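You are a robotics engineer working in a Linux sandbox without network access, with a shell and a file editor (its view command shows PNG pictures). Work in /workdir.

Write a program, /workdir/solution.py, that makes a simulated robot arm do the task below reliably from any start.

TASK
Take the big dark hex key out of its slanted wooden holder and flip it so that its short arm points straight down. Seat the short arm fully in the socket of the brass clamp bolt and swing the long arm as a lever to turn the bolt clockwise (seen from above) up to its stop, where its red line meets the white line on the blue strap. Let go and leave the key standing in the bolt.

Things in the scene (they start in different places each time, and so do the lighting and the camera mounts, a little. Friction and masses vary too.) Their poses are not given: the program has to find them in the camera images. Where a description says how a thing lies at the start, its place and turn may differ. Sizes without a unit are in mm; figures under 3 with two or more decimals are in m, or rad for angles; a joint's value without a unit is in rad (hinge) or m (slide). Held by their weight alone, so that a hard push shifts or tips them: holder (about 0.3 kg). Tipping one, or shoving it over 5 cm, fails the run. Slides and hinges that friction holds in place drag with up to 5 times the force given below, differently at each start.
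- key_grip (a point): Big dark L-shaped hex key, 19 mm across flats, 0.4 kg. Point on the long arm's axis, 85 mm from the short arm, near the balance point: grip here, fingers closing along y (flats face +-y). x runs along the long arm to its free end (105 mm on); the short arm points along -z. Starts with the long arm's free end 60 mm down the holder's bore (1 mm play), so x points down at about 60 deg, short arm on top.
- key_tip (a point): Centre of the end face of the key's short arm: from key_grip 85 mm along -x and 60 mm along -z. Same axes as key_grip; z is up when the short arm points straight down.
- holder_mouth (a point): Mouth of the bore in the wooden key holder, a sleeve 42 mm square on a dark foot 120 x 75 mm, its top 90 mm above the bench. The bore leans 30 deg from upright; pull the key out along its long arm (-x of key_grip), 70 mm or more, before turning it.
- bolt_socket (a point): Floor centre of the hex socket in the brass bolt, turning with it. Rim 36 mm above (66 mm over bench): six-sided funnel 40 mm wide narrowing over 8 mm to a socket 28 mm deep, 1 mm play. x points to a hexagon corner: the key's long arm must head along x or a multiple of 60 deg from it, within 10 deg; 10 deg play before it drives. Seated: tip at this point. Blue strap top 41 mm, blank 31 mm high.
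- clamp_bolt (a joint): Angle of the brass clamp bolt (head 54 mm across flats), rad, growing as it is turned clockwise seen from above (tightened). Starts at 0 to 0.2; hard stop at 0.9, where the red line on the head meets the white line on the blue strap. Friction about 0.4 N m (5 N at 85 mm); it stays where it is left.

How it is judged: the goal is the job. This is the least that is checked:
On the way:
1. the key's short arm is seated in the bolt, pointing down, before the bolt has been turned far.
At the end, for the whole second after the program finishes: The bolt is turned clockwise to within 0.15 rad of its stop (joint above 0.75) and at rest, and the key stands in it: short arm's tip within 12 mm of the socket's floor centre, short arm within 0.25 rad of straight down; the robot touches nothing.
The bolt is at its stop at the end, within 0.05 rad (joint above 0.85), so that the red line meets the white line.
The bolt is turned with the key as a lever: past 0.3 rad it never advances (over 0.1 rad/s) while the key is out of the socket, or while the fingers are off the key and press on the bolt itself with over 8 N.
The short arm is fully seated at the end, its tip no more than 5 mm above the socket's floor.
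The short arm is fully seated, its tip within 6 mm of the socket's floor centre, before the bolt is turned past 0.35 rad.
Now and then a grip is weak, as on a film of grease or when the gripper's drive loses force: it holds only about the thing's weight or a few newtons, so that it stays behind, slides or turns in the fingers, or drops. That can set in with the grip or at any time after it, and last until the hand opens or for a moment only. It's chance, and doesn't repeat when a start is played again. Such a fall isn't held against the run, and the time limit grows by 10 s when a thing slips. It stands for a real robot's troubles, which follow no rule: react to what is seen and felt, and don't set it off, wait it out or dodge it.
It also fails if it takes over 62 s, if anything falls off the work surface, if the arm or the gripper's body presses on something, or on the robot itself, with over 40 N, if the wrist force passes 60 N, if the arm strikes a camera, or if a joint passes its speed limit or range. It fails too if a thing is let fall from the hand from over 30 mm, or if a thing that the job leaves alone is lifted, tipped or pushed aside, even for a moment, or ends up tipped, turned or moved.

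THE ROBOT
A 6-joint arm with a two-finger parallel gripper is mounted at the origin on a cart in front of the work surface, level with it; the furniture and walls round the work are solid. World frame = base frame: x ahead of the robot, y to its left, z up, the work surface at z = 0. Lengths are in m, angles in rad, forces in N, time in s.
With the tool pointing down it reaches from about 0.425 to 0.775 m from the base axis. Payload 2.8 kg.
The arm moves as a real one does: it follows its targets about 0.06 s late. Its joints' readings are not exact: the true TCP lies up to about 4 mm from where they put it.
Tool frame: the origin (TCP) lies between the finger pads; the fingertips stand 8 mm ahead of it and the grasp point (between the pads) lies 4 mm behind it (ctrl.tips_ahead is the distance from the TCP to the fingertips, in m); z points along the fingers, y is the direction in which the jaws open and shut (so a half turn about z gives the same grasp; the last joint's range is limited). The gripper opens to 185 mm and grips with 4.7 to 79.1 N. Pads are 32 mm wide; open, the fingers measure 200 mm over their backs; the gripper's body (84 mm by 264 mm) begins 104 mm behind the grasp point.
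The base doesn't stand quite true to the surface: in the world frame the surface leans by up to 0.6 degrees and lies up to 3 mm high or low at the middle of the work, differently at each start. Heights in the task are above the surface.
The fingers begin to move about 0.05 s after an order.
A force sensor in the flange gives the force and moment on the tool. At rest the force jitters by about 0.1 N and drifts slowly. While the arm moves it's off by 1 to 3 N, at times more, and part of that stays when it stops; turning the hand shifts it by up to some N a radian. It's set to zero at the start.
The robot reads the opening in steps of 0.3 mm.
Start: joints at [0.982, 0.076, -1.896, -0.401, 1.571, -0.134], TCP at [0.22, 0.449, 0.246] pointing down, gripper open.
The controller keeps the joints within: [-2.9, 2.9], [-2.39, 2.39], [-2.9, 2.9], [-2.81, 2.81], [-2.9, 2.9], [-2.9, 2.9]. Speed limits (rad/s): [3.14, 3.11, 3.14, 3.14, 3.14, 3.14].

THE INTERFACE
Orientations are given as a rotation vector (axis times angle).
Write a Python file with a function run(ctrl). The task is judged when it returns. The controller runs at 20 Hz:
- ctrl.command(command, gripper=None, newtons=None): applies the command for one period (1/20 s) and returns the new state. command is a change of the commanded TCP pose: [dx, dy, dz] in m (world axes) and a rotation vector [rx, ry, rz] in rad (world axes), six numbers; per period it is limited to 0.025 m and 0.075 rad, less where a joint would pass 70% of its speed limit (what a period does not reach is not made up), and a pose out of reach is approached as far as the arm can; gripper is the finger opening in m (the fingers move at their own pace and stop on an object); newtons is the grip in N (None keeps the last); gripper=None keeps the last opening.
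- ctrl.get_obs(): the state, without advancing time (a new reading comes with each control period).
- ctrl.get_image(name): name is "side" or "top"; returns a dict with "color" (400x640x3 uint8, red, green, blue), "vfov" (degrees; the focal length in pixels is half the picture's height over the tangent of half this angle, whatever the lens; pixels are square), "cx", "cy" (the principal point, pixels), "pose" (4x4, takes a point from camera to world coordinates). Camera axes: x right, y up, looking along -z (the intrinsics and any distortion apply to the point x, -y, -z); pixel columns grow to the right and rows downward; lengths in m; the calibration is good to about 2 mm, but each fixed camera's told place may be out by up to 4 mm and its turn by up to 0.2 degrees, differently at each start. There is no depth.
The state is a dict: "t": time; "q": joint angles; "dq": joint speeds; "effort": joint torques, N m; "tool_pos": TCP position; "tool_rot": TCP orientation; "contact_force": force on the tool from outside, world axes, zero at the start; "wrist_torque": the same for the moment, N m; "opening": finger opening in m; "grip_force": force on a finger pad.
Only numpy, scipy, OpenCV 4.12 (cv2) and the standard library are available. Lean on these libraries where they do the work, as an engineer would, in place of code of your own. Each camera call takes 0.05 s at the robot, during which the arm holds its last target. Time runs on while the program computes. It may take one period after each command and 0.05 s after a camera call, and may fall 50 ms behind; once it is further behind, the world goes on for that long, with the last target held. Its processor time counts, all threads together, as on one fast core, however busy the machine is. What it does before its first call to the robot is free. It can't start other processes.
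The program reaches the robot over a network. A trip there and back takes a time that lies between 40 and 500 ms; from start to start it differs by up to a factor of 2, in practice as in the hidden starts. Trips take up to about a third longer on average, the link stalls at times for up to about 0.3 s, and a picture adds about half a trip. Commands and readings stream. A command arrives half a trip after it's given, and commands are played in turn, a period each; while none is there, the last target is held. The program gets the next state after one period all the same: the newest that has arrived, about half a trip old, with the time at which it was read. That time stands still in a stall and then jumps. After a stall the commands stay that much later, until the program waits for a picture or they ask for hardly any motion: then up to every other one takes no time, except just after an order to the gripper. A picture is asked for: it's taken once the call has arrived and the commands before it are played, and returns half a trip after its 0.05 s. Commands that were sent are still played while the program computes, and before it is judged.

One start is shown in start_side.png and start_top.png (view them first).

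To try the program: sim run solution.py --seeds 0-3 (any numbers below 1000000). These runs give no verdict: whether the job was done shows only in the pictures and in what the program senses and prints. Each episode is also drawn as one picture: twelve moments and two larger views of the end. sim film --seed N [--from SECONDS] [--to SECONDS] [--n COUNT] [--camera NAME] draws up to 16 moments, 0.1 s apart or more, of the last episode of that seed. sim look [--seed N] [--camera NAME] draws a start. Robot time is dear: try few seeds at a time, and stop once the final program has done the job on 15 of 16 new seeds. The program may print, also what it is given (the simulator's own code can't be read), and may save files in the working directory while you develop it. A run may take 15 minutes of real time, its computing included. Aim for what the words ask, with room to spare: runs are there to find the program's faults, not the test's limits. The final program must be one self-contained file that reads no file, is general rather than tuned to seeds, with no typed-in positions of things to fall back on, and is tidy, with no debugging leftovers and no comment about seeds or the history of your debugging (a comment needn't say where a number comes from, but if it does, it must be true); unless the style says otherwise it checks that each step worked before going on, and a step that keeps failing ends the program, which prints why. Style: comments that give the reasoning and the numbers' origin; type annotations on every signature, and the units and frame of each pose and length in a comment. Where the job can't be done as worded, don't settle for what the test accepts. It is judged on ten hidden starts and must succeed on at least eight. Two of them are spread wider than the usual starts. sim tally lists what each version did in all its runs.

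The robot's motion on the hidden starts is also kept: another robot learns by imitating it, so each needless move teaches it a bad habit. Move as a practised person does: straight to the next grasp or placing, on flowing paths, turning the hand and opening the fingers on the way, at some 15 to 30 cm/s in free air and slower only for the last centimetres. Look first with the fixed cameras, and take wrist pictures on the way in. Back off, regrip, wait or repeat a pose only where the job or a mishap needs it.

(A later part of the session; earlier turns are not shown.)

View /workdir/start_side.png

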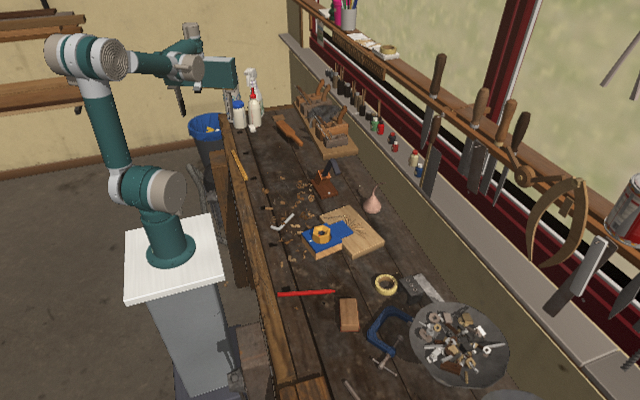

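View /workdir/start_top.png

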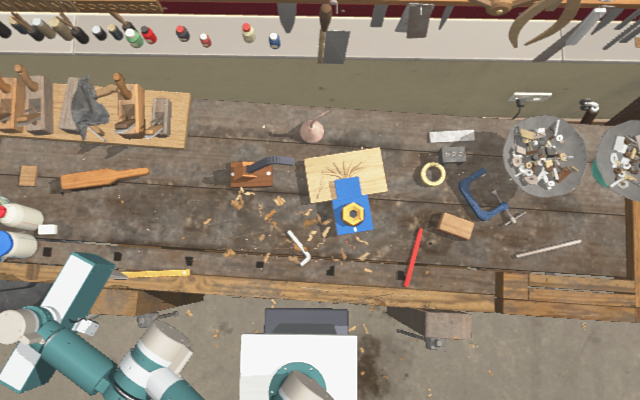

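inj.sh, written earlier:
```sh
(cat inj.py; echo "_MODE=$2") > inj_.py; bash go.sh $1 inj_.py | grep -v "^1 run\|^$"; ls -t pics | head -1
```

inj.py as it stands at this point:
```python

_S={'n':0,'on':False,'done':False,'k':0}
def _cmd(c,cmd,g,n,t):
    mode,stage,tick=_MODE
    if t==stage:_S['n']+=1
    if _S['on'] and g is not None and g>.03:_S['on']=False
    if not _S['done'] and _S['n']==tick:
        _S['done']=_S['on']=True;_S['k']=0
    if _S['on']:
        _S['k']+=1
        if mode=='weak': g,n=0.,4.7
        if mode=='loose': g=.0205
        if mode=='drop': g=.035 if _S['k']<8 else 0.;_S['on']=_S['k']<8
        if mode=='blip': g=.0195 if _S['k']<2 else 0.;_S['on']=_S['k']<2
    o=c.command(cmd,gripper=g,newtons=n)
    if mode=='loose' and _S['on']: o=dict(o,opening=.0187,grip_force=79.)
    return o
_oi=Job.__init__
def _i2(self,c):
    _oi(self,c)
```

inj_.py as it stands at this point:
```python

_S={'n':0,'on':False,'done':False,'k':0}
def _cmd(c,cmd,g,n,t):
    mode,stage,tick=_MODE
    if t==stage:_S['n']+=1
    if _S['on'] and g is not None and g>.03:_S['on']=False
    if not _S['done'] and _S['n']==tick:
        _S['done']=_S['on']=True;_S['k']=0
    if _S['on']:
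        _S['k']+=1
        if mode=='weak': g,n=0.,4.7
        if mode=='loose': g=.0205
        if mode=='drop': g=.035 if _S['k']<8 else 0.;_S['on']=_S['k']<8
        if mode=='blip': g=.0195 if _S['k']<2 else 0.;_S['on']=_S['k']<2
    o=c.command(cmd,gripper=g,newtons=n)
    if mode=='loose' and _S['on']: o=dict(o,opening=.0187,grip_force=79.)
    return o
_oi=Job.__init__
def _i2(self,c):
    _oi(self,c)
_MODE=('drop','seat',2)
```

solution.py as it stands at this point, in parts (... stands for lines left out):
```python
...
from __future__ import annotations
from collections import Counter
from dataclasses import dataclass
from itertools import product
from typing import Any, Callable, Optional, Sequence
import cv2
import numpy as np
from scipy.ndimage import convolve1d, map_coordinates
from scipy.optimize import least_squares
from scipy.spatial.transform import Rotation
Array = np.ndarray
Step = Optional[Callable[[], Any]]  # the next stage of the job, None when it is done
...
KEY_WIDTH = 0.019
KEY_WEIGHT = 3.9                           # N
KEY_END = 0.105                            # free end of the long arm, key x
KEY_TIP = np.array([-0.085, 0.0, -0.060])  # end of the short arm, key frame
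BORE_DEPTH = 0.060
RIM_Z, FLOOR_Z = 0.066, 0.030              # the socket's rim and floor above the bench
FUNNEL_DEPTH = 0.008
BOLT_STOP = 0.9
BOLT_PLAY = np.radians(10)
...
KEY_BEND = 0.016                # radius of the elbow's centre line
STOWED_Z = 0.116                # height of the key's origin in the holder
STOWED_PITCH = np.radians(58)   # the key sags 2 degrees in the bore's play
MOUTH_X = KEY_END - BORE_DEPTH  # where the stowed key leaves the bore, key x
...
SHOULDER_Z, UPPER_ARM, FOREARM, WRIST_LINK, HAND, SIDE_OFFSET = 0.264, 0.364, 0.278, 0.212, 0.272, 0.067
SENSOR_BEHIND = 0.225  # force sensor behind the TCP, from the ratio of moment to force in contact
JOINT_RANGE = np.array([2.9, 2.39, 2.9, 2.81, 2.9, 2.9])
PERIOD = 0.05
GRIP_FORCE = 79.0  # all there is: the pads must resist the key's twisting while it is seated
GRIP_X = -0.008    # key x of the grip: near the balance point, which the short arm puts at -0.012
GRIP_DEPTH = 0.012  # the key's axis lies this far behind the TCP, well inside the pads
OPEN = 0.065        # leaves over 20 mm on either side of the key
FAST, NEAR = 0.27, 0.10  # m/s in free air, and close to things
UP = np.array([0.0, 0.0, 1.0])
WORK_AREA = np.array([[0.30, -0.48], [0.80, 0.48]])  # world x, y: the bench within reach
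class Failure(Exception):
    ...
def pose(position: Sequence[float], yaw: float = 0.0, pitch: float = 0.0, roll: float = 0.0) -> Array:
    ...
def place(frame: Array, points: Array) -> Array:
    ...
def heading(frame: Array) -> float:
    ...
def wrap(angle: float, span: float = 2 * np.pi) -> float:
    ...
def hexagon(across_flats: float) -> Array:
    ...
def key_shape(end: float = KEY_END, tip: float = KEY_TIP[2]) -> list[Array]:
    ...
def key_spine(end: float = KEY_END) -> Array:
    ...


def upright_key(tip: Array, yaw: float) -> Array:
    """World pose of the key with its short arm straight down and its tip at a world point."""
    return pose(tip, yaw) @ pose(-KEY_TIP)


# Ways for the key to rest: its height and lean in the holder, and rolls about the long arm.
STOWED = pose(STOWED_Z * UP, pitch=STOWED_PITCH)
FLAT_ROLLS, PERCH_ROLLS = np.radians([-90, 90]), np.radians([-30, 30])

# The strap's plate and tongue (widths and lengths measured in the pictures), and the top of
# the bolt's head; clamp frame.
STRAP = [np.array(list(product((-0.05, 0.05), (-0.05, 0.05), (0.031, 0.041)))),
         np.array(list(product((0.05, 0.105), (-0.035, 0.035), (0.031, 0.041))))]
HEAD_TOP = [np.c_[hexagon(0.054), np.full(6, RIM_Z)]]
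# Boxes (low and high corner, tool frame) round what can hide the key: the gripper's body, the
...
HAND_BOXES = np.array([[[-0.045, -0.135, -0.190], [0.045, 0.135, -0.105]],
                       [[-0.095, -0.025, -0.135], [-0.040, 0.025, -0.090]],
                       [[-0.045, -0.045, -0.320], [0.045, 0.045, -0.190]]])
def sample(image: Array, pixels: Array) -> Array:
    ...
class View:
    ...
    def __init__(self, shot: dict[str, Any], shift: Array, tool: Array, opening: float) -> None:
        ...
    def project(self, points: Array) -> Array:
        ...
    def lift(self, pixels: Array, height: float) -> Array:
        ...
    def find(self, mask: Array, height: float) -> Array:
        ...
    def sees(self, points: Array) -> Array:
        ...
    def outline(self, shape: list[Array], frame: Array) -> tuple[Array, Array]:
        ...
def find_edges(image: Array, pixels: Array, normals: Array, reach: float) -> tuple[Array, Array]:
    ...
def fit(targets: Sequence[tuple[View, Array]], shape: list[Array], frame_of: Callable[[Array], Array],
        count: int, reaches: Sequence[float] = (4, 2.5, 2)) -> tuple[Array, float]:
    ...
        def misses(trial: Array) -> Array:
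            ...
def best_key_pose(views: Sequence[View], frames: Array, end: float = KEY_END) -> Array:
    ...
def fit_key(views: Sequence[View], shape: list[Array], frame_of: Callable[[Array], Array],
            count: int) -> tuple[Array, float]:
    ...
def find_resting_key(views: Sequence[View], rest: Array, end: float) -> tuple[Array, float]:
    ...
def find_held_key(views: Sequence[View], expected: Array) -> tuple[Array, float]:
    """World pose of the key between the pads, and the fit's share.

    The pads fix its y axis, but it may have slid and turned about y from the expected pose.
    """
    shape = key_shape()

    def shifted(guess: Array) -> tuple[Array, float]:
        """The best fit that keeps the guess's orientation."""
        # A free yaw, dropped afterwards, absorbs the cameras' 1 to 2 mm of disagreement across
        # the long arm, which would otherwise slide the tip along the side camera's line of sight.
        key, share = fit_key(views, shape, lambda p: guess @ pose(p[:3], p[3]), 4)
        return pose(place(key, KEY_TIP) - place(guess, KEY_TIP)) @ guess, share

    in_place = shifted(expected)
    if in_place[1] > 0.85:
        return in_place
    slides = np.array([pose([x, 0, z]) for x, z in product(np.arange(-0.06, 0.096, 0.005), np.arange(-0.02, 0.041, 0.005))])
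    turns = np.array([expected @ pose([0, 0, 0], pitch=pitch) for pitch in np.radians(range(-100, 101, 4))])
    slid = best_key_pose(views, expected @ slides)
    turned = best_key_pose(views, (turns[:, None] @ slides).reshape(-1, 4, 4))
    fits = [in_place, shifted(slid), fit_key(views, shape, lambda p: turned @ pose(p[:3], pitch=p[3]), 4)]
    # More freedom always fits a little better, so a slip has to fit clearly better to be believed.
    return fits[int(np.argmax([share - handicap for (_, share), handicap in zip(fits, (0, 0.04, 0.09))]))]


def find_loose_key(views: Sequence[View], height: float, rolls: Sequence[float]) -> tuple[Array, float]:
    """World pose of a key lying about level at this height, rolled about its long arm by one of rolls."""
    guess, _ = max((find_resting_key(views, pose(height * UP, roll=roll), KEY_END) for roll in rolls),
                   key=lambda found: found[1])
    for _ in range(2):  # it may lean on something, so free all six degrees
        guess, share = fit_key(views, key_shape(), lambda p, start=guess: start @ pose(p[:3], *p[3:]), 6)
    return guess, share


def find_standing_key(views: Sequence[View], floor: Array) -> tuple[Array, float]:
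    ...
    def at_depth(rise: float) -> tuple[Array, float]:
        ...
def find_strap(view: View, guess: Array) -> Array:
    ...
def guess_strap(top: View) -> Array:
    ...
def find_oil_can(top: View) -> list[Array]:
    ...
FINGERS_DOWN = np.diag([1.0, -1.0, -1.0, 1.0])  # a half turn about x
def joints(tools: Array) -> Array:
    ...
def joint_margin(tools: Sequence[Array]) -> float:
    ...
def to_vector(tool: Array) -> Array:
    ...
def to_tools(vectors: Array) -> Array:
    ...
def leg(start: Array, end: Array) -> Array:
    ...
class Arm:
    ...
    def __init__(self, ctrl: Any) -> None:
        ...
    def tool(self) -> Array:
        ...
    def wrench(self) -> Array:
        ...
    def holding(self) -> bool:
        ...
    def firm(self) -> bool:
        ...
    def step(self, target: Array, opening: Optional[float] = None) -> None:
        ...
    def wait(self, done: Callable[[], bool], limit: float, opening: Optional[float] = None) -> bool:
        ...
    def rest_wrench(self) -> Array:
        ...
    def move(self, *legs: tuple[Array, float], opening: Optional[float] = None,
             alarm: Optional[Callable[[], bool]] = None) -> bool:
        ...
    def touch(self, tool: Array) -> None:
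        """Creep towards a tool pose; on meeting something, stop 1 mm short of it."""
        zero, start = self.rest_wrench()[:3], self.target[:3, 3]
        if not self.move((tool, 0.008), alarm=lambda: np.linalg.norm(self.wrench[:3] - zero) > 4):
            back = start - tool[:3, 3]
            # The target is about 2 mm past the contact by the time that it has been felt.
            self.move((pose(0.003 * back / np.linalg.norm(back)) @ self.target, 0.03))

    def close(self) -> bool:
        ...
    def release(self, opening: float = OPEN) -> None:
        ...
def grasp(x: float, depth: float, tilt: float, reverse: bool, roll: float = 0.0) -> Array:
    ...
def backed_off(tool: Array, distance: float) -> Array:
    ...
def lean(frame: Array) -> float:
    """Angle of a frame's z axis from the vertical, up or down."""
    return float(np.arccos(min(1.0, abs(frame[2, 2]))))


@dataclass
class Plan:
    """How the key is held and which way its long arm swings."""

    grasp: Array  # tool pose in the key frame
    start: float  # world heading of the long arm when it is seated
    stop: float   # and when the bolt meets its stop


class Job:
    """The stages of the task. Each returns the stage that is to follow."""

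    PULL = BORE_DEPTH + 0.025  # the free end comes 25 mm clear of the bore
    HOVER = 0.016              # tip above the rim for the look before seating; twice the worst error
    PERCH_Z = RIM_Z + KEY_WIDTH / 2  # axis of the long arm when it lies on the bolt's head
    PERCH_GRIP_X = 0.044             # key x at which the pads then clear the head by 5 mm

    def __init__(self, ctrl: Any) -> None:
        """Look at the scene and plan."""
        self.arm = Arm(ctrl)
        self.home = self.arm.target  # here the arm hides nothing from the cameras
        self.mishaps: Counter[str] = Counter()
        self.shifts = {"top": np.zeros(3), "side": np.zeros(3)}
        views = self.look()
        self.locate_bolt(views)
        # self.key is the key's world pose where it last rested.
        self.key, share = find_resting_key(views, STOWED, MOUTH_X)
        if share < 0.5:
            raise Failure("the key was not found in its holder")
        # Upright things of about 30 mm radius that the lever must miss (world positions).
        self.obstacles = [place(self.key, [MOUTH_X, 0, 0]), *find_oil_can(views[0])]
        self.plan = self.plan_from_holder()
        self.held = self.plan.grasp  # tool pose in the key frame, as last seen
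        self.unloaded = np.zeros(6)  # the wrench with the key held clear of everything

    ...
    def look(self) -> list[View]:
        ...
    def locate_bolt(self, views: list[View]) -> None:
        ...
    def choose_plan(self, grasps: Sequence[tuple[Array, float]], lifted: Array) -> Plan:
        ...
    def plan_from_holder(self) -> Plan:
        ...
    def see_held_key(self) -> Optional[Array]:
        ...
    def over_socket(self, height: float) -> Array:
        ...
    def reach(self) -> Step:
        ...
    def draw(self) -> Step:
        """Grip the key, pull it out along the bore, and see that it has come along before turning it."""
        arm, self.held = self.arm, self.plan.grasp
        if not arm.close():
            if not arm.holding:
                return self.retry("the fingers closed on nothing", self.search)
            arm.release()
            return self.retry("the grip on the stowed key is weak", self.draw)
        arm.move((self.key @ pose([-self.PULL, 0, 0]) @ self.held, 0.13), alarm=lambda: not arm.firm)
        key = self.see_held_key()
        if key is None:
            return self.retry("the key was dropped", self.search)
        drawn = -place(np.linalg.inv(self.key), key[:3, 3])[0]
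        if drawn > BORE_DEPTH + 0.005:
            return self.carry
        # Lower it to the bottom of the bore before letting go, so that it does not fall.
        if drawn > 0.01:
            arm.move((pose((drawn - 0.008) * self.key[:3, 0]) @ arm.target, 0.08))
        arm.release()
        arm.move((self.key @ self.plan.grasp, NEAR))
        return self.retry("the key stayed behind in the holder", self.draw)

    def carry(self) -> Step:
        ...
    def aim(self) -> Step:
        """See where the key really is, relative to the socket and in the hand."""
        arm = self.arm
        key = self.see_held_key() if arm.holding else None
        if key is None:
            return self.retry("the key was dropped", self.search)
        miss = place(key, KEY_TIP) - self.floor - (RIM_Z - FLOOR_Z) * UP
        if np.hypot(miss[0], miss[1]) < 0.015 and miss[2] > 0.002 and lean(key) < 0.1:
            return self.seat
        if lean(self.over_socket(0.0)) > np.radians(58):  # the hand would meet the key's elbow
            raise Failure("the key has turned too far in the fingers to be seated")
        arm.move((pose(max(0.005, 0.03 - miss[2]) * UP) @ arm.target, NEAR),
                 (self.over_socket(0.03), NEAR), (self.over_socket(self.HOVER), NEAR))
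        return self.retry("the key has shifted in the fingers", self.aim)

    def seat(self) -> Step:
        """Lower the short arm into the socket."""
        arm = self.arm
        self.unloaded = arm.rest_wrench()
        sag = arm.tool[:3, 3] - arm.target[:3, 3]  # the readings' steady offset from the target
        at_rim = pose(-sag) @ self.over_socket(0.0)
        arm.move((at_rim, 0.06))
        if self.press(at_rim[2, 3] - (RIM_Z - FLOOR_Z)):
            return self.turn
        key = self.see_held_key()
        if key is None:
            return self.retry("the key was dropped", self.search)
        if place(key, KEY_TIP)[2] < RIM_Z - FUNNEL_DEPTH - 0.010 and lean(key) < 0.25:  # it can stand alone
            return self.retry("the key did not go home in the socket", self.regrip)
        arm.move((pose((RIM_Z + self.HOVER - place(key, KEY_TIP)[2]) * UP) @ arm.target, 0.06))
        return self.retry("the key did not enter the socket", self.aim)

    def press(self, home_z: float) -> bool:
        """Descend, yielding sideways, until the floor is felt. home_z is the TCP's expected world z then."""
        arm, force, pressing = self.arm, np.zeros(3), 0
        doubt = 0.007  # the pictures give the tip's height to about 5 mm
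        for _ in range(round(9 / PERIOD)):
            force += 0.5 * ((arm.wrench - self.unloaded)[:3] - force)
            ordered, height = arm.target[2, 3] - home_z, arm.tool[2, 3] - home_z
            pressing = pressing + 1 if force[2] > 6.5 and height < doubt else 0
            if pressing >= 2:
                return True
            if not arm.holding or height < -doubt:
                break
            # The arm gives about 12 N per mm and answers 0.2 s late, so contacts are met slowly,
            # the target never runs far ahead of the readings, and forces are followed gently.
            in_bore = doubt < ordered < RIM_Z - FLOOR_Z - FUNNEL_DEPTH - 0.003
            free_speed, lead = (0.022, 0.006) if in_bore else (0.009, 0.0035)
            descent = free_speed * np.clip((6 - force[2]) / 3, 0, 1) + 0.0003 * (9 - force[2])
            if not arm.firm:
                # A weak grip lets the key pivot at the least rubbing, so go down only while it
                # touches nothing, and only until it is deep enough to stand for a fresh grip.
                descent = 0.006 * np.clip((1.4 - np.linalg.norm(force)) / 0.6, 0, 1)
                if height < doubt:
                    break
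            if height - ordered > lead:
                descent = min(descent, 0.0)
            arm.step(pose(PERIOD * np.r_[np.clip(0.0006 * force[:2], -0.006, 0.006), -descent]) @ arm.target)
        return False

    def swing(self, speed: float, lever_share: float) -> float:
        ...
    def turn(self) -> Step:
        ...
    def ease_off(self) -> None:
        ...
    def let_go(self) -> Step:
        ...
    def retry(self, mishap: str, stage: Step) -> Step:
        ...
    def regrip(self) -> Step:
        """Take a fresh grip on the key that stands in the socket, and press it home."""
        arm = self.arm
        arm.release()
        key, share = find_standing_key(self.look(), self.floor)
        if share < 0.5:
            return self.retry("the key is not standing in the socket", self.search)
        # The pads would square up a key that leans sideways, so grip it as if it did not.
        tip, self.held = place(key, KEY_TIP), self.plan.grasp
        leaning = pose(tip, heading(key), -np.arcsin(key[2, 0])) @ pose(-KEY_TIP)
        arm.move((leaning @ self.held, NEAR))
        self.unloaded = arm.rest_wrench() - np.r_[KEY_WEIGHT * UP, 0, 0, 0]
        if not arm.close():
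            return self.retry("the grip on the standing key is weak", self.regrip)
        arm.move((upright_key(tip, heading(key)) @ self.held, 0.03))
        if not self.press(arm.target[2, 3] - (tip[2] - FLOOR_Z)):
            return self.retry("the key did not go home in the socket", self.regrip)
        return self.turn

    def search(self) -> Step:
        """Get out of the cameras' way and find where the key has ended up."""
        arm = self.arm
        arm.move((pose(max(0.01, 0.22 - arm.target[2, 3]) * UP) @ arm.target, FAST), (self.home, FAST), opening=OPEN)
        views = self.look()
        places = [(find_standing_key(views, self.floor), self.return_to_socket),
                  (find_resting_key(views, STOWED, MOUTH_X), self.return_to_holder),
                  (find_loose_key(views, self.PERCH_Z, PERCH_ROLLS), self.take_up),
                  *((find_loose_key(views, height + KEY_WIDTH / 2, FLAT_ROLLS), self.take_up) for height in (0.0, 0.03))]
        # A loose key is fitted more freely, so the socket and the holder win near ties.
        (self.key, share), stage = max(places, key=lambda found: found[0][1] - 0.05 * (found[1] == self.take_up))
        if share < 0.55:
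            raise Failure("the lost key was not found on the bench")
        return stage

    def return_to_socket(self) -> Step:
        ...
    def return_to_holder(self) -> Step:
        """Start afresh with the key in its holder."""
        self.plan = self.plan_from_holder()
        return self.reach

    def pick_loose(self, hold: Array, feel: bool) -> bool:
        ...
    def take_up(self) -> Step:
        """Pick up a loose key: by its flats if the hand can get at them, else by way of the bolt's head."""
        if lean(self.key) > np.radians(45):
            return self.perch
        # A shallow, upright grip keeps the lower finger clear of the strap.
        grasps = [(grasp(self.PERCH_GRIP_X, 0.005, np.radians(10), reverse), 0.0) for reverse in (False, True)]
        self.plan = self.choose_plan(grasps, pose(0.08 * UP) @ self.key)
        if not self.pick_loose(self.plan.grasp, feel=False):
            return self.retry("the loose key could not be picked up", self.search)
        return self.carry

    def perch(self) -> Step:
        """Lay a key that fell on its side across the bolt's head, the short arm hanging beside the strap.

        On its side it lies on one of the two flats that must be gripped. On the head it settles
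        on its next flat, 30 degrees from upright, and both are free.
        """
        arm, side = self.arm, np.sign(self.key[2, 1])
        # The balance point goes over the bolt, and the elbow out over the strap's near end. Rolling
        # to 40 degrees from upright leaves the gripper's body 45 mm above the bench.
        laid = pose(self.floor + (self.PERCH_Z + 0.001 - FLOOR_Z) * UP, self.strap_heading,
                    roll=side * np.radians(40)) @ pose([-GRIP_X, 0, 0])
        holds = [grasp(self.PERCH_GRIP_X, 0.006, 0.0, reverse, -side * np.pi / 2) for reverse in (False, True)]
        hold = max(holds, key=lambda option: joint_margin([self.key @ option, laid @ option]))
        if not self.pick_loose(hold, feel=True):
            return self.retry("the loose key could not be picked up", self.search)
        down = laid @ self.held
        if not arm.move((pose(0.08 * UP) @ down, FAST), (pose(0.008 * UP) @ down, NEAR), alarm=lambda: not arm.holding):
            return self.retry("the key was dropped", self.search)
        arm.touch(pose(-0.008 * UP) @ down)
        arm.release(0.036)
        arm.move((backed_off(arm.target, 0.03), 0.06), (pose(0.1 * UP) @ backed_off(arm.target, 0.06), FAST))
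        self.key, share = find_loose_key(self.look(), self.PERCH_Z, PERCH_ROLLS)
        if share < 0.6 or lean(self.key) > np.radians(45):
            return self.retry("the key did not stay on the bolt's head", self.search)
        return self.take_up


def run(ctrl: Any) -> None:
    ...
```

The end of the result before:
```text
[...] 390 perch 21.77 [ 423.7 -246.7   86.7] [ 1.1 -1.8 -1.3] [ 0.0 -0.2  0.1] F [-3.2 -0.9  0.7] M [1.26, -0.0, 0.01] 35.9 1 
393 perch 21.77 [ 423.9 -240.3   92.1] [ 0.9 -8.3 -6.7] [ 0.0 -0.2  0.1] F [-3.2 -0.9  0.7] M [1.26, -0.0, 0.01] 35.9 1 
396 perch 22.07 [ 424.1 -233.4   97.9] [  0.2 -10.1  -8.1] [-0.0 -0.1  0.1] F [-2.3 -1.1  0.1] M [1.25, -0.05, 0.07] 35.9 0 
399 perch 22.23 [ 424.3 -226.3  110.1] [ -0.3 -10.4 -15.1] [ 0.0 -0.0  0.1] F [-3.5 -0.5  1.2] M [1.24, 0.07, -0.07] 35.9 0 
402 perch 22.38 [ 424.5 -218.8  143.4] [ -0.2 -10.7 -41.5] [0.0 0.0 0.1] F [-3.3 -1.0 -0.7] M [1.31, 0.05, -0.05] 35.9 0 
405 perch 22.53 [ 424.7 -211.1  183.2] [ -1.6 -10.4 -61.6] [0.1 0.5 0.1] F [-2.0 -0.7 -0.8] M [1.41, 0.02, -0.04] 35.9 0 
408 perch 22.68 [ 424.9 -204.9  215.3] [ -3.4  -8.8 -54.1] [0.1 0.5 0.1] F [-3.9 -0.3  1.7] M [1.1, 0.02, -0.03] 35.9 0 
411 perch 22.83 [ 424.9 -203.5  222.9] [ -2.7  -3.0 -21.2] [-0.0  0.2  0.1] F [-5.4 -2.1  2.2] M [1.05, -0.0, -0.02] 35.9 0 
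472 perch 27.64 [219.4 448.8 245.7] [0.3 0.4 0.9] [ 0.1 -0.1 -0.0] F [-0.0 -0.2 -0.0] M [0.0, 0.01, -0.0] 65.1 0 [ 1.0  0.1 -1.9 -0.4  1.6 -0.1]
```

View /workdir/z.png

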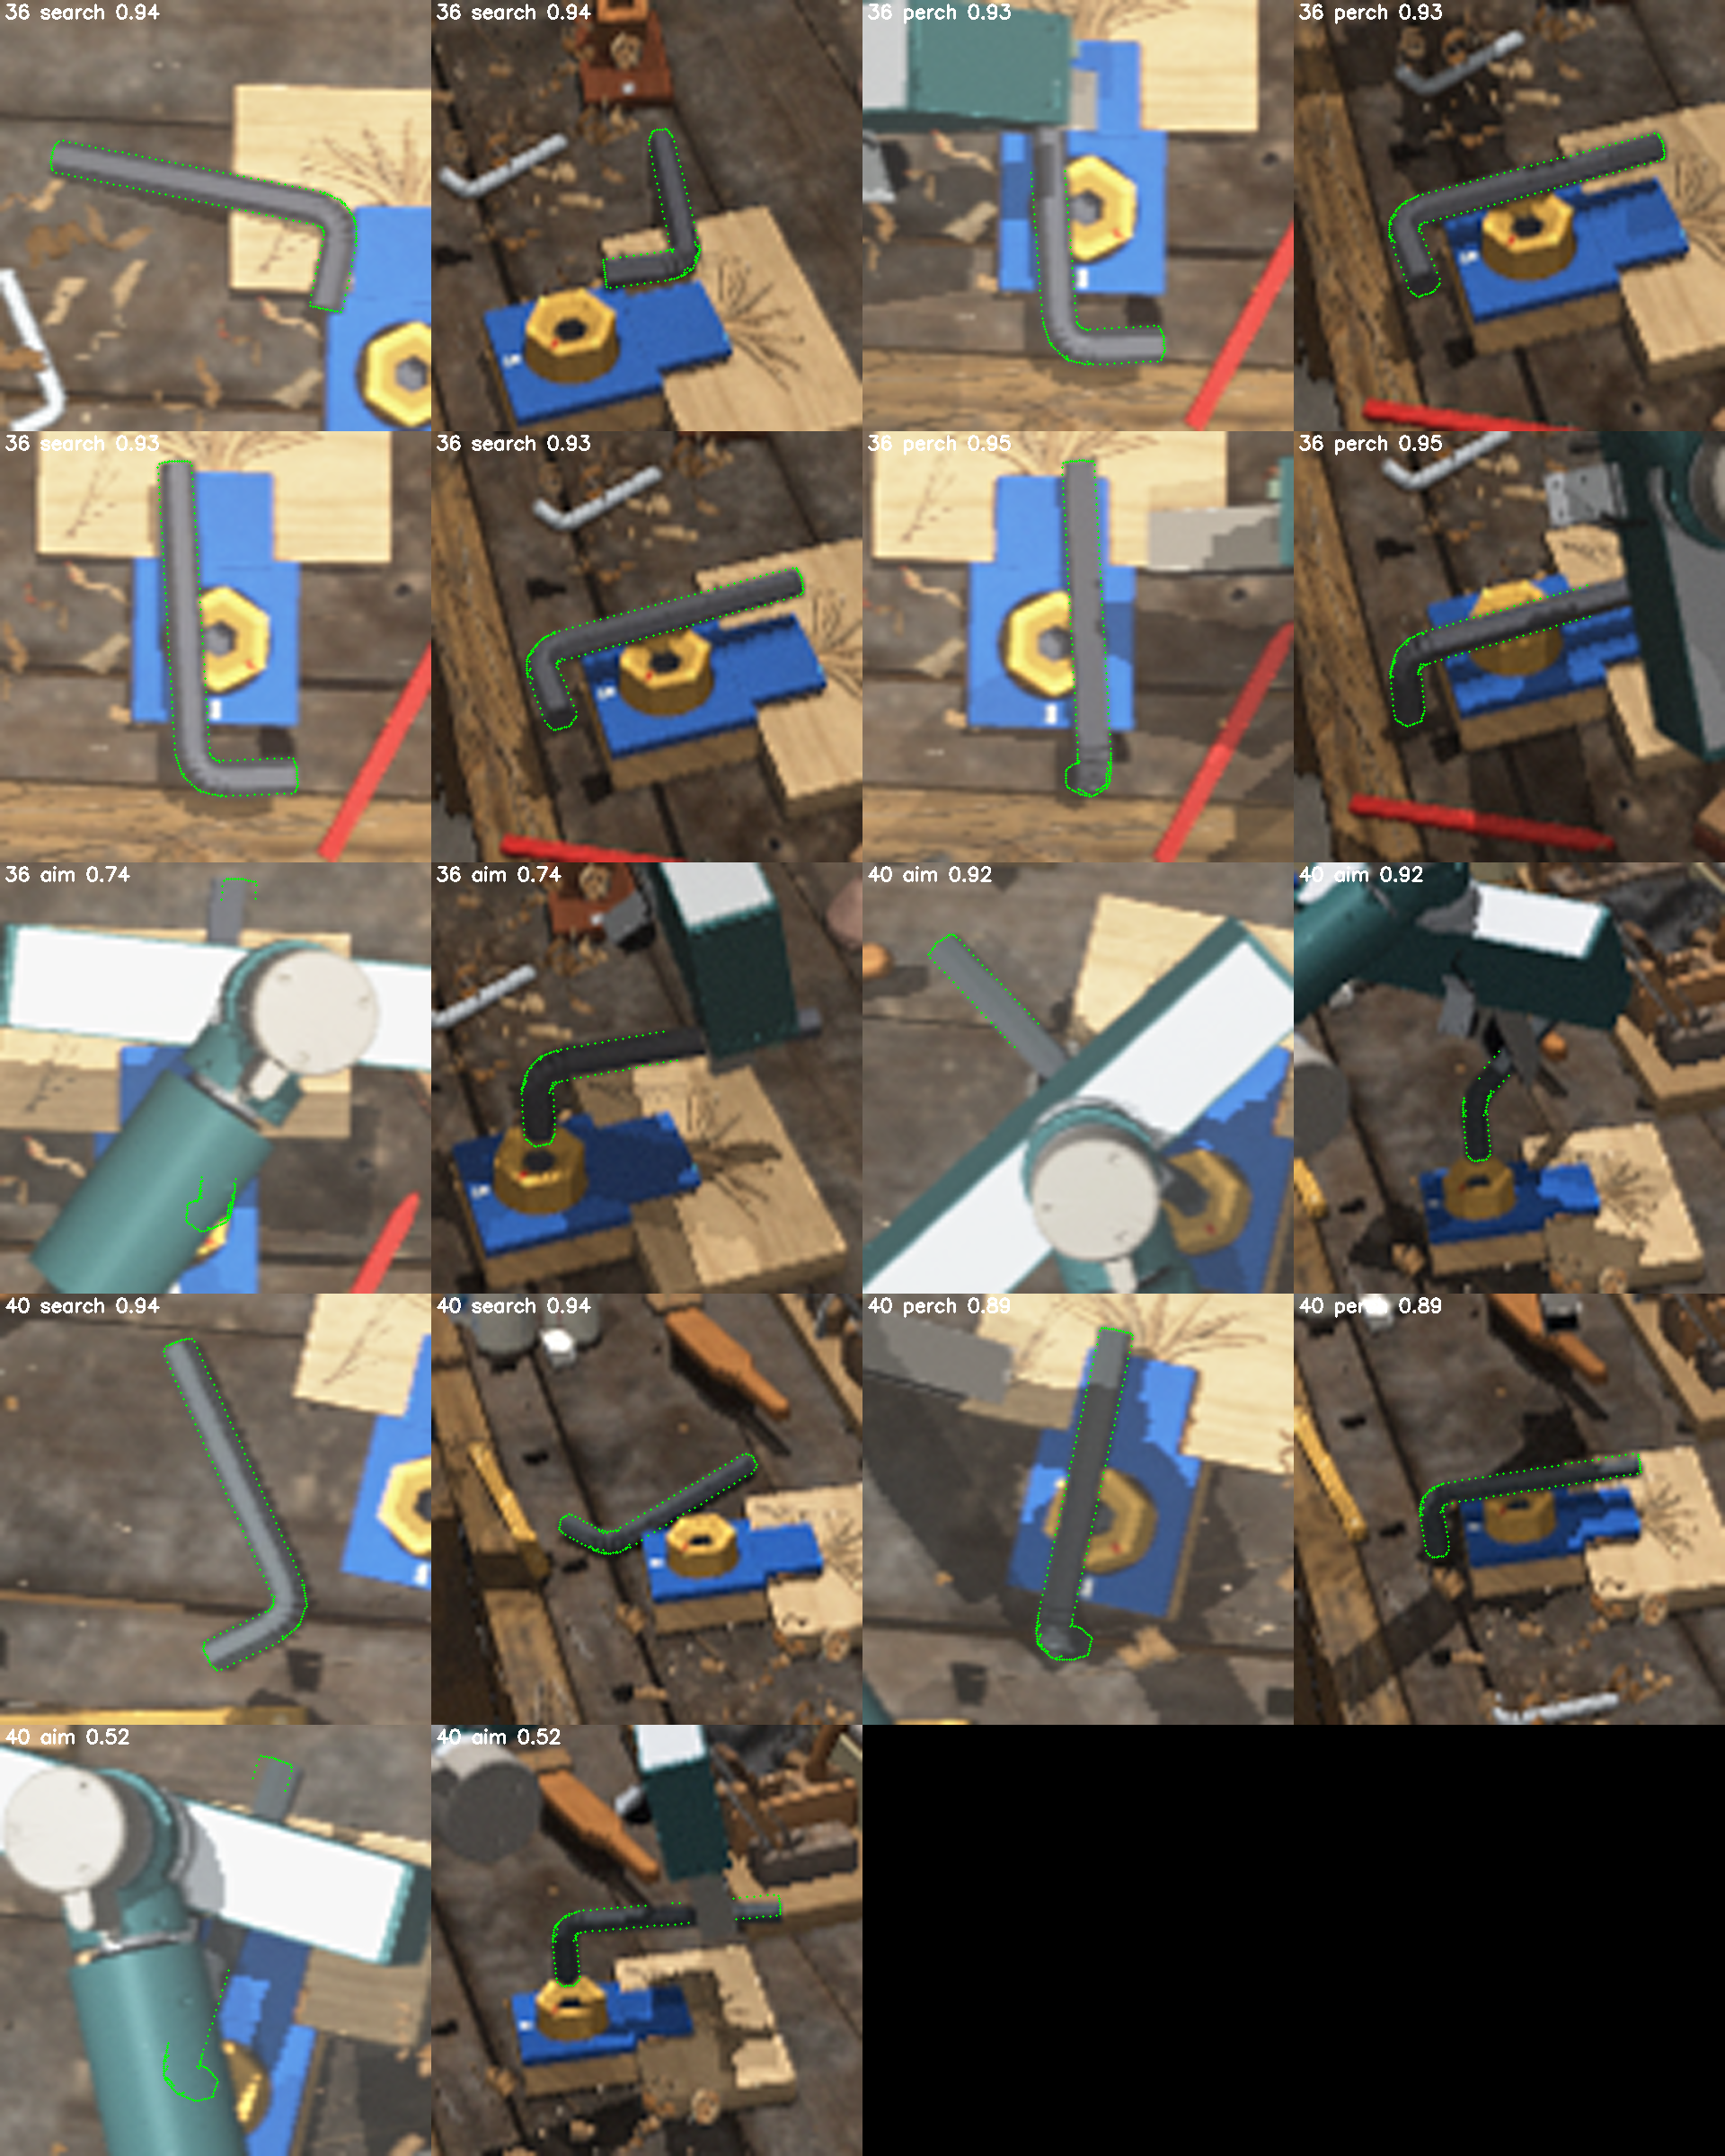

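```bash
cd /workdir; python3 - <<'E'
s=open('solution.py').read()
def rep(a,b):
    global s
    assert s.count(a)==1,(a,s.count(a));s=s.replace(a,b)
def between(a,b,new):
    global s
    i=s.index(a);j=s.index(b,i);s=s[:i]+new+s[j:]
between("            if not arm.firm:\n                # A weak","            if height - ordered > lead:","")
rep("round(9 / PERIOD)","round(7 / PERIOD)")
rep("if not arm.holding or height < -doubt:","if not arm.firm or height < -doubt:")
rep('''            arm.step(pose(PERIOD * np.r_[np.clip(0.0006 * force[:2], -0.006, 0.006), -descent]) @ arm.target)
''','''            # A regripped key leans in the socket's play; it is righted only while that takes little force.
            key = arm.target @ np.linalg.inv(self.held)
            righting = np.clip(np.arcsin(key[2, 0]), -0.005, 0.005) * (np.linalg.norm(force) < 12)
            key = key @ pose(KEY_TIP, pitch=righting) @ pose(-KEY_TIP)
            arm.step(pose(PERIOD * np.r_[np.clip(0.0006 * force[:2], -0.006, 0.006), -descent]) @ key @ self.held)
''')
rep('''        arm.move((upright_key(tip, heading(key)) @ self.held, 0.03))
        if not self.press(arm.target[2, 3] - (tip[2] - FLOOR_Z)):''','''        if not self.press((upright_key(self.floor, heading(key)) @ self.held)[2, 3]):''')
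between("    in_place = shifted(expected)","def find_loose_key",'''    tcp = np.linalg.inv(views[0].to_tool)[:3, 3]
    pinch = place(np.linalg.inv(expected), tcp)  # the point of the key frame that was at the TCP

    def slide(found: tuple[Array, float]) -> float:
        """How far (m) that point has moved, beyond the 8 mm that the cameras and the arm may be out."""
        return max(0.0, float(np.linalg.norm(place(found[0], pinch) - tcp)) - 0.008)

    in_place = shifted(expected)
    if in_place[1] > 0.8 and slide(in_place) < 0.003:
        return in_place
    slides = np.array([pose([x, 0, z]) for x, z in product(np.arange(-0.06, 0.096, 0.005), np.arange(-0.02, 0.041, 0.005))])
    turns = np.array([expected @ pose(pinch, pitch=pitch) @ pose(-pinch) for pitch in np.radians(range(-99, 100, 3))])
    guesses = [best_key_pose(views, frames) for frames in (expected @ slides, turns, (turns[:, None] @ slides).reshape(-1, 4, 4))]
    # Seen end-on, a turn and a slide look alike, so the smaller slip wins unless the other fits clearly better.
    return max(zip([in_place, *map(shifted, guesses)], (0, 0.02, 0.04, 0.06)),
               key=lambda option: option[0][1] - option[1] - min(0.1, 6 * slide(option[0])))[0]


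''')
rep("FLAT_ROLLS, PERCH_ROLLS = np.radians([-90, 90]), np.radians([-30, 30])\n",'''# It also stands on a flat surface, short arm down, on its two ends: their lower edges are
# 180 mm apart along x and 50 mm along z, which puts the origin 38 mm up.
ON_BOTH_ENDS = pose(0.038 * UP, pitch=np.arctan2(0.050, 0.180))
''')
rep("# Ways for the key to rest: its height and lean in the holder, and rolls about the long arm.","# The key's height and lean (world pose, but for x, y and heading) in the holder.")
rep('''def find_loose_key(views: Sequence[View], height: float, rolls: Sequence[float]) -> tuple[Array, float]:
    """World pose of a key lying about level at this height, rolled about its long arm by one of rolls."""
    guess, _ = max((find_resting_key(views, pose(height * UP, roll=roll), KEY_END) for roll in rolls),
                   key=lambda found: found[1])
''','''def find_loose_key(views: Sequence[View], rests: Sequence[Array]) -> tuple[Array, float]:
    """World pose of a key that lies roughly in one of the ways given (see find_resting_key), and the fit's share."""
    guess, _ = max((find_resting_key(views, rest, KEY_END) for rest in rests), key=lambda found: found[1])
''')
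rep('''                  (find_loose_key(views, self.PERCH_Z, PERCH_ROLLS), self.take_up),
                  *((find_loose_key(views, height + KEY_WIDTH / 2, FLAT_ROLLS), self.take_up) for height in (0.0, 0.03))]
''','''                  (find_loose_key(views, [self.PERCHED, ON_BOTH_ENDS]), self.take_up),
                  (find_loose_key(views, on_its_side), self.take_up)]
''')
rep('''        places = [(find_standing''','''        on_its_side = [pose((under + KEY_WIDTH / 2) * UP, roll=roll)  # on the bench, the clamp or the bolt
                       for under, roll in product((0.0, 0.031, RIM_Z), (-np.pi / 2, np.pi / 2))]
        places = [(find_standing''')
rep("find_loose_key(self.look(), self.PERCH_Z, PERCH_ROLLS)","find_loose_key(self.look(), [self.PERCHED])")
rep('''    PERCH_Z = RIM_Z + KEY_WIDTH / 2  # axis of the long arm when it lies on the bolt's head
    PERCH_GRIP_X = 0.044             # key x at which the pads then clear the head by 5 mm
''','''    PERCHED = pose((RIM_Z + KEY_WIDTH / 2) * UP)  # the long arm lying on the bolt's head
    PERCH_GRIP_X = 0.044       # key x at which the pads then clear the head by 5 mm
''')
rep("pose(self.floor + (self.PERCH_Z + 0.001 - FLOOR_Z) * UP, self.strap_heading,\n                    roll=side * np.radians(40)) @ pose([-GRIP_X, 0, 0])",
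    "pose(self.floor + (RIM_Z - FLOOR_Z + 0.013) * UP, self.strap_heading,  # on its lower edge\n                    roll=side * np.radians(40)) @ pose([-GRIP_X, 0, 0])")
rep('''On the head it settles
        on its next flat, 30 degrees from upright, and both are free.''','''Let go on the head,
        part way round, it swings upright and both are free.''')
rep("(backed_off(arm.target, 0.03), 0.06), (pose(0.1 * UP) @ backed_off(arm.target, 0.06), FAST))","(backed_off(arm.target, 0.055), 0.08), (pose(0.1 * UP) @ backed_off(arm.target, 0.07), FAST))")
rep('''        # A shallow, upright grip keeps the lower finger clear of the strap.
        grasps = [(grasp(self.PERCH_GRIP_X, 0.005, np.radians(10), reverse), 0.0) for reverse in (False, True)]''',
'''        # A shallow grip keeps the fingertips clear of the strap or the bench.
        grasps = [(grasp(self.PERCH_GRIP_X, 0.005, np.radians(25), reverse), 0.0) for reverse in (False, True)]''')
rep("(tool, 0.008), alarm=lambda: np.linalg.norm(self.wrench[:3] - zero) > 4)","(tool, 0.006), alarm=lambda: np.linalg.norm(self.wrench[:3] - zero) > 3)")
rep("on meeting something, stop 1 mm short of it.","on meeting something, stop and take the load off it.")
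rep("            # The target is about 2 mm past the contact by the time that it has been felt.\n","            # The target is 2 to 3 mm past the contact by the time that it has been felt.\n")
rep("pose(0.003 * back","pose(0.0035 * back")
rep('''        miss = place(key, KEY_TIP) - self.floor - (RIM_Z - FLOOR_Z) * UP
''','''        miss = place(key, KEY_TIP) - self.floor - (RIM_Z - FLOOR_Z) * UP
        if not arm.firm or lean(self.over_socket(0.0)) > np.radians(45):
            return self.retry("the grip is too weak or too far askew to seat the key", self.set_down)
''')
between("        if lean(self.over_socket(0.0)) > np.radians(58)","        arm.move((pose(max(0.005","")
rep('''        key = self.see_held_key()
        if key is None:
            return self.retry("the key was dropped", self.search)
        if place(key, KEY_TIP)[2] < RIM_Z - FUNNEL_DEPTH - 0.010 and lean(key) < 0.25:  # it can stand alone
            return self.retry("the key did not go home in the socket", self.regrip)
''','''        key = self.see_held_key()
        if key is None:
            return self.retry("the key was dropped", self.search)
        if place(key, KEY_TIP)[2] < RIM_Z - FUNNEL_DEPTH - 0.012 and lean(key) < 0.2:  # it can stand alone
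            return self.retry("the key did not go home in the socket", self.regrip)
''')
rep('''        return self.retry("the key did not enter the socket", self.aim)''','''        # A key that has pivoted under so little force is held too weakly for another try.
        return self.retry("the key did not enter the socket", self.set_down if lean(key) > 0.15 else self.aim)''')
rep('''    def search(self)''','''    def clear_spot(self, yaw: float) -> Array:
        """World pose for the key to stand on both ends, with this heading, where the bench is barest."""
        top = self.first_view
        bare = ((abs(top.blueness) < 0.2) & (abs(top.redness) < 0.08)).astype(np.float32)
        patch = np.array(list(product(np.linspace(-0.13, 0.14, 28), np.linspace(-0.05, 0.05, 11), [0.0])))
        spots = [pose([r * np.cos(a), r * np.sin(a), 0], yaw)
                 for r, a in product(np.linspace(0.48, 0.64, 5), np.linspace(-0.8, 0.8, 33))]
        # The gripper's body reaches 0.14 m from the grip, and the tall things are 0.03 m in radius.
        spots = [spot for spot in spots
                 if min(np.linalg.norm((tall - spot[:3, 3])[:2]) for tall in (*self.obstacles, self.floor)) > 0.18
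                 and joint_margin([spot @ ON_BOTH_ENDS @ hold for hold in (self.held, self.plan.grasp)]) > 0.1]
        if not spots:
            raise Failure("there is no place to set the key down for a fresh grip")
        return max(spots, key=lambda spot: sample(bare, top.project(place(spot, patch))).mean()
                   - 0.3 * np.linalg.norm(spot[:3, 3] - self.floor)) @ ON_BOTH_ENDS

    def set_down(self) -> Step:
        """Stand the key on the bench, where the fingers can open round it and take a fresh grip."""
        arm = self.arm
        down = self.clear_spot(self.plan.start) @ self.held
        if lean(down) > np.radians(50):
            raise Failure("the key has turned too far in the fingers to be set down")
        if not arm.move((pose(0.03 * UP) @ arm.target, NEAR), (pose(0.13 * UP) @ down, 0.18),
                        (pose(0.04 * UP) @ down, 0.15), (pose(0.012 * UP) @ down, 0.06), alarm=lambda: not arm.holding):
            return self.retry("the key was dropped", self.search)
        arm.touch(pose(-0.012 * UP) @ down)
        key = self.see_held_key()
        if key is None:
            return self.retry("the key was dropped", self.search)
        arm.release(0.04)
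        self.key, self.held = pose(key[:3, 3] * [1, 1, 0], heading(key)) @ ON_BOTH_ENDS, self.plan.grasp
        arm.move((self.key @ self.held, NEAR))
        if not arm.close():
            return self.retry("the key could not be gripped afresh", self.search)
        arm.move((pose(0.12 * UP) @ arm.target, 0.15))
        return self.carry

    def search(self)''')
rep('''        self.plan = self.plan_from_holder()
        self.held = self.plan.grasp  #''','''        self.first_view = views[0]
        self.plan = self.plan_from_holder()
        self.held = self.plan.grasp  #''')
open('solution.py','w').write(s)
s=open('inj.py').read()
rep("    if mode=='loose' and _S['on']: o=","    if np.linalg.norm(o['contact_force'])>38: _pk.dump(_L,open('/workdir/runs/scrash.pkl','wb'))\n    if mode=='loose' and _S['on']: o=")
open('inj.py','w').write(s)
E
bash inj.sh 32 "('weak','carry',15)"; bash inj.sh 35 "('weak','seat',25)"; bash inj.sh 39 "('drop','seat',2)"; bash inj.sh 36 "('drop','carry',14)"
```

```text
seed 32: ran (27.04 s, 0.27 s of it while the program computed)
  peaks : {'wrist_N': 16.52, 'joint_speed': 0.39}
    At 8.1 s the grip is too weak or too far askew to seat the key.
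    Done: the bolt is at its stop and the key stands in it.
     [('reach', 0.5), ('draw', 3.6), ('carry', 5.4), ('set_down', 8.1), ('carry', 16.2), ('seat', 17.7), ('turn', 21.0), ('let_go', 24.4)] end 25.7
     | draw held [ 0.1 -2.2 -1.1] 0.0deg q0.92 | aim held [ 1.  -4.8 -2.6] -0.0deg q0.95 | set_down held [ 5.7 -7.8 -6.8] 0.0deg q0.93 | aim held [-1.5 -4.4 -3.8] 0.0deg q0.99 | let_go stan tip [0. 0. 0.] tilt 4.2 left 0.17 q0.92
    min grip 4.699007123708725 stop left -0.064
film_69_32.png
seed 35: ran (29.41 s, 0.28 s of it while the program computed)
  peaks : {'wrist_N': 14.02, 'joint_speed': 0.33}
    At 11.3 s the key did not enter the socket.
    At 11.5 s the grip is too weak or too far askew to seat the key.
    Done: the bolt is at its stop and the key stands in it.
     [('reach', 0.5), ('draw', 4.2), ('carry', 6.0), ('seat', 9.0), ('set_down', 11.6), ('carry', 18.7), ('seat', 20.2), ('turn', 23.3), ('let_go', 26.8)] end 28.1
     | draw held [-1.4  3.3 -1.6] 0.0deg q0.87 | aim held [ 0.2 -0.1  0.1] 0.0deg q0.99 | seat held [-1.1 -0.5  1.6] 0.0deg q0.99 | aim held [-2.4 -0.6  3.7] 0.0deg q0.96 | set_down held [ 1.1  0.8 -3.2] 0.0deg q0.90 | aim held [-1.7 -0.4  1.4] 0.0deg q0.99 | let_go stan tip [0. 0. 0.] tilt 5.2 left 0.18 q0.95
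    min grip 4.698891341686249 stop left -0.055
film_70_35.png
seed 39: ran (29.87 s, 1.13 s of it while the program computed)
  peaks : {'wrist_N': 52.79, 'joint_speed': 0.54}
    At 9.9 s the key was dropped.
    Done: the bolt is at its stop and the key stands in it.
     [('reach', 0.5), ('draw', 4.0), ('carry', 5.8), ('seat', 8.9), ('search', 10.0), ('take_up', 13.5), ('carry', 18.4), ('seat', 20.0), ('turn', 23.4), ('let_go', 26.9)] end 28.5
     | draw held [51.3 -3.5  6.1] -0.0deg q0.95 | aim held [47.  -6.5  9.6] -0.0deg q0.99 | search stan tip [0. 0. 0.] tilt 1.4 left 1.07 q0.71 | search loos tip [ 1.1 -0.7 24. ] tilt 31.4 left 1.03 q0.97 | search loos tip [ 64.3 199.2 -50.4] tilt 60.0 left -2.08 q0.62 | aim held [-4.1 -2.6 -3.8] 0.4deg q0.82 | let_go stan tip [ 0.  0. -0.] tilt 4.3 left 0.16 q0.93
    min grip 0.0 stop left -0.057
film_71_39.png
seed 36: ran (40.88 s, 1.48 s of it while the program computed)
  peaks : {'wrist_N': 18.58, 'joint_speed': 0.52}
    At 6.4 s the key was dropped.
    Done: the bolt is at its stop and the key stands in it.
     [('reach', 0.5), ('draw', 3.1), ('carry', 4.9), ('search', 6.5), ('perch', 11.1), ('take_up', 24.3), ('carry', 27.9), ('seat', 29.3), ('turn', 34.8), ('let_go', 38.1)] end 39.5
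     | draw held [49.3  0.6  4.7] 0.0deg q0.88 | search loos tip [ 83.7  35.8 -24.3] tilt 22.6 left 2.44 q0.77 | search loos tip [42.4 50.4 19.2] tilt 88.2 left 2.47 q0.88 | perch loos tip [-76.6   9.7 -14.3] tilt 1.6 left 1.00 q0.98 | aim held [ 1.6 -1.3  0.3] 0.1deg q0.96 | let_go stan tip [0. 0. 0.] tilt 4.6 left 0.15 q0.77
    min grip 0.0 stop left -0.053
film_72_36.png
```

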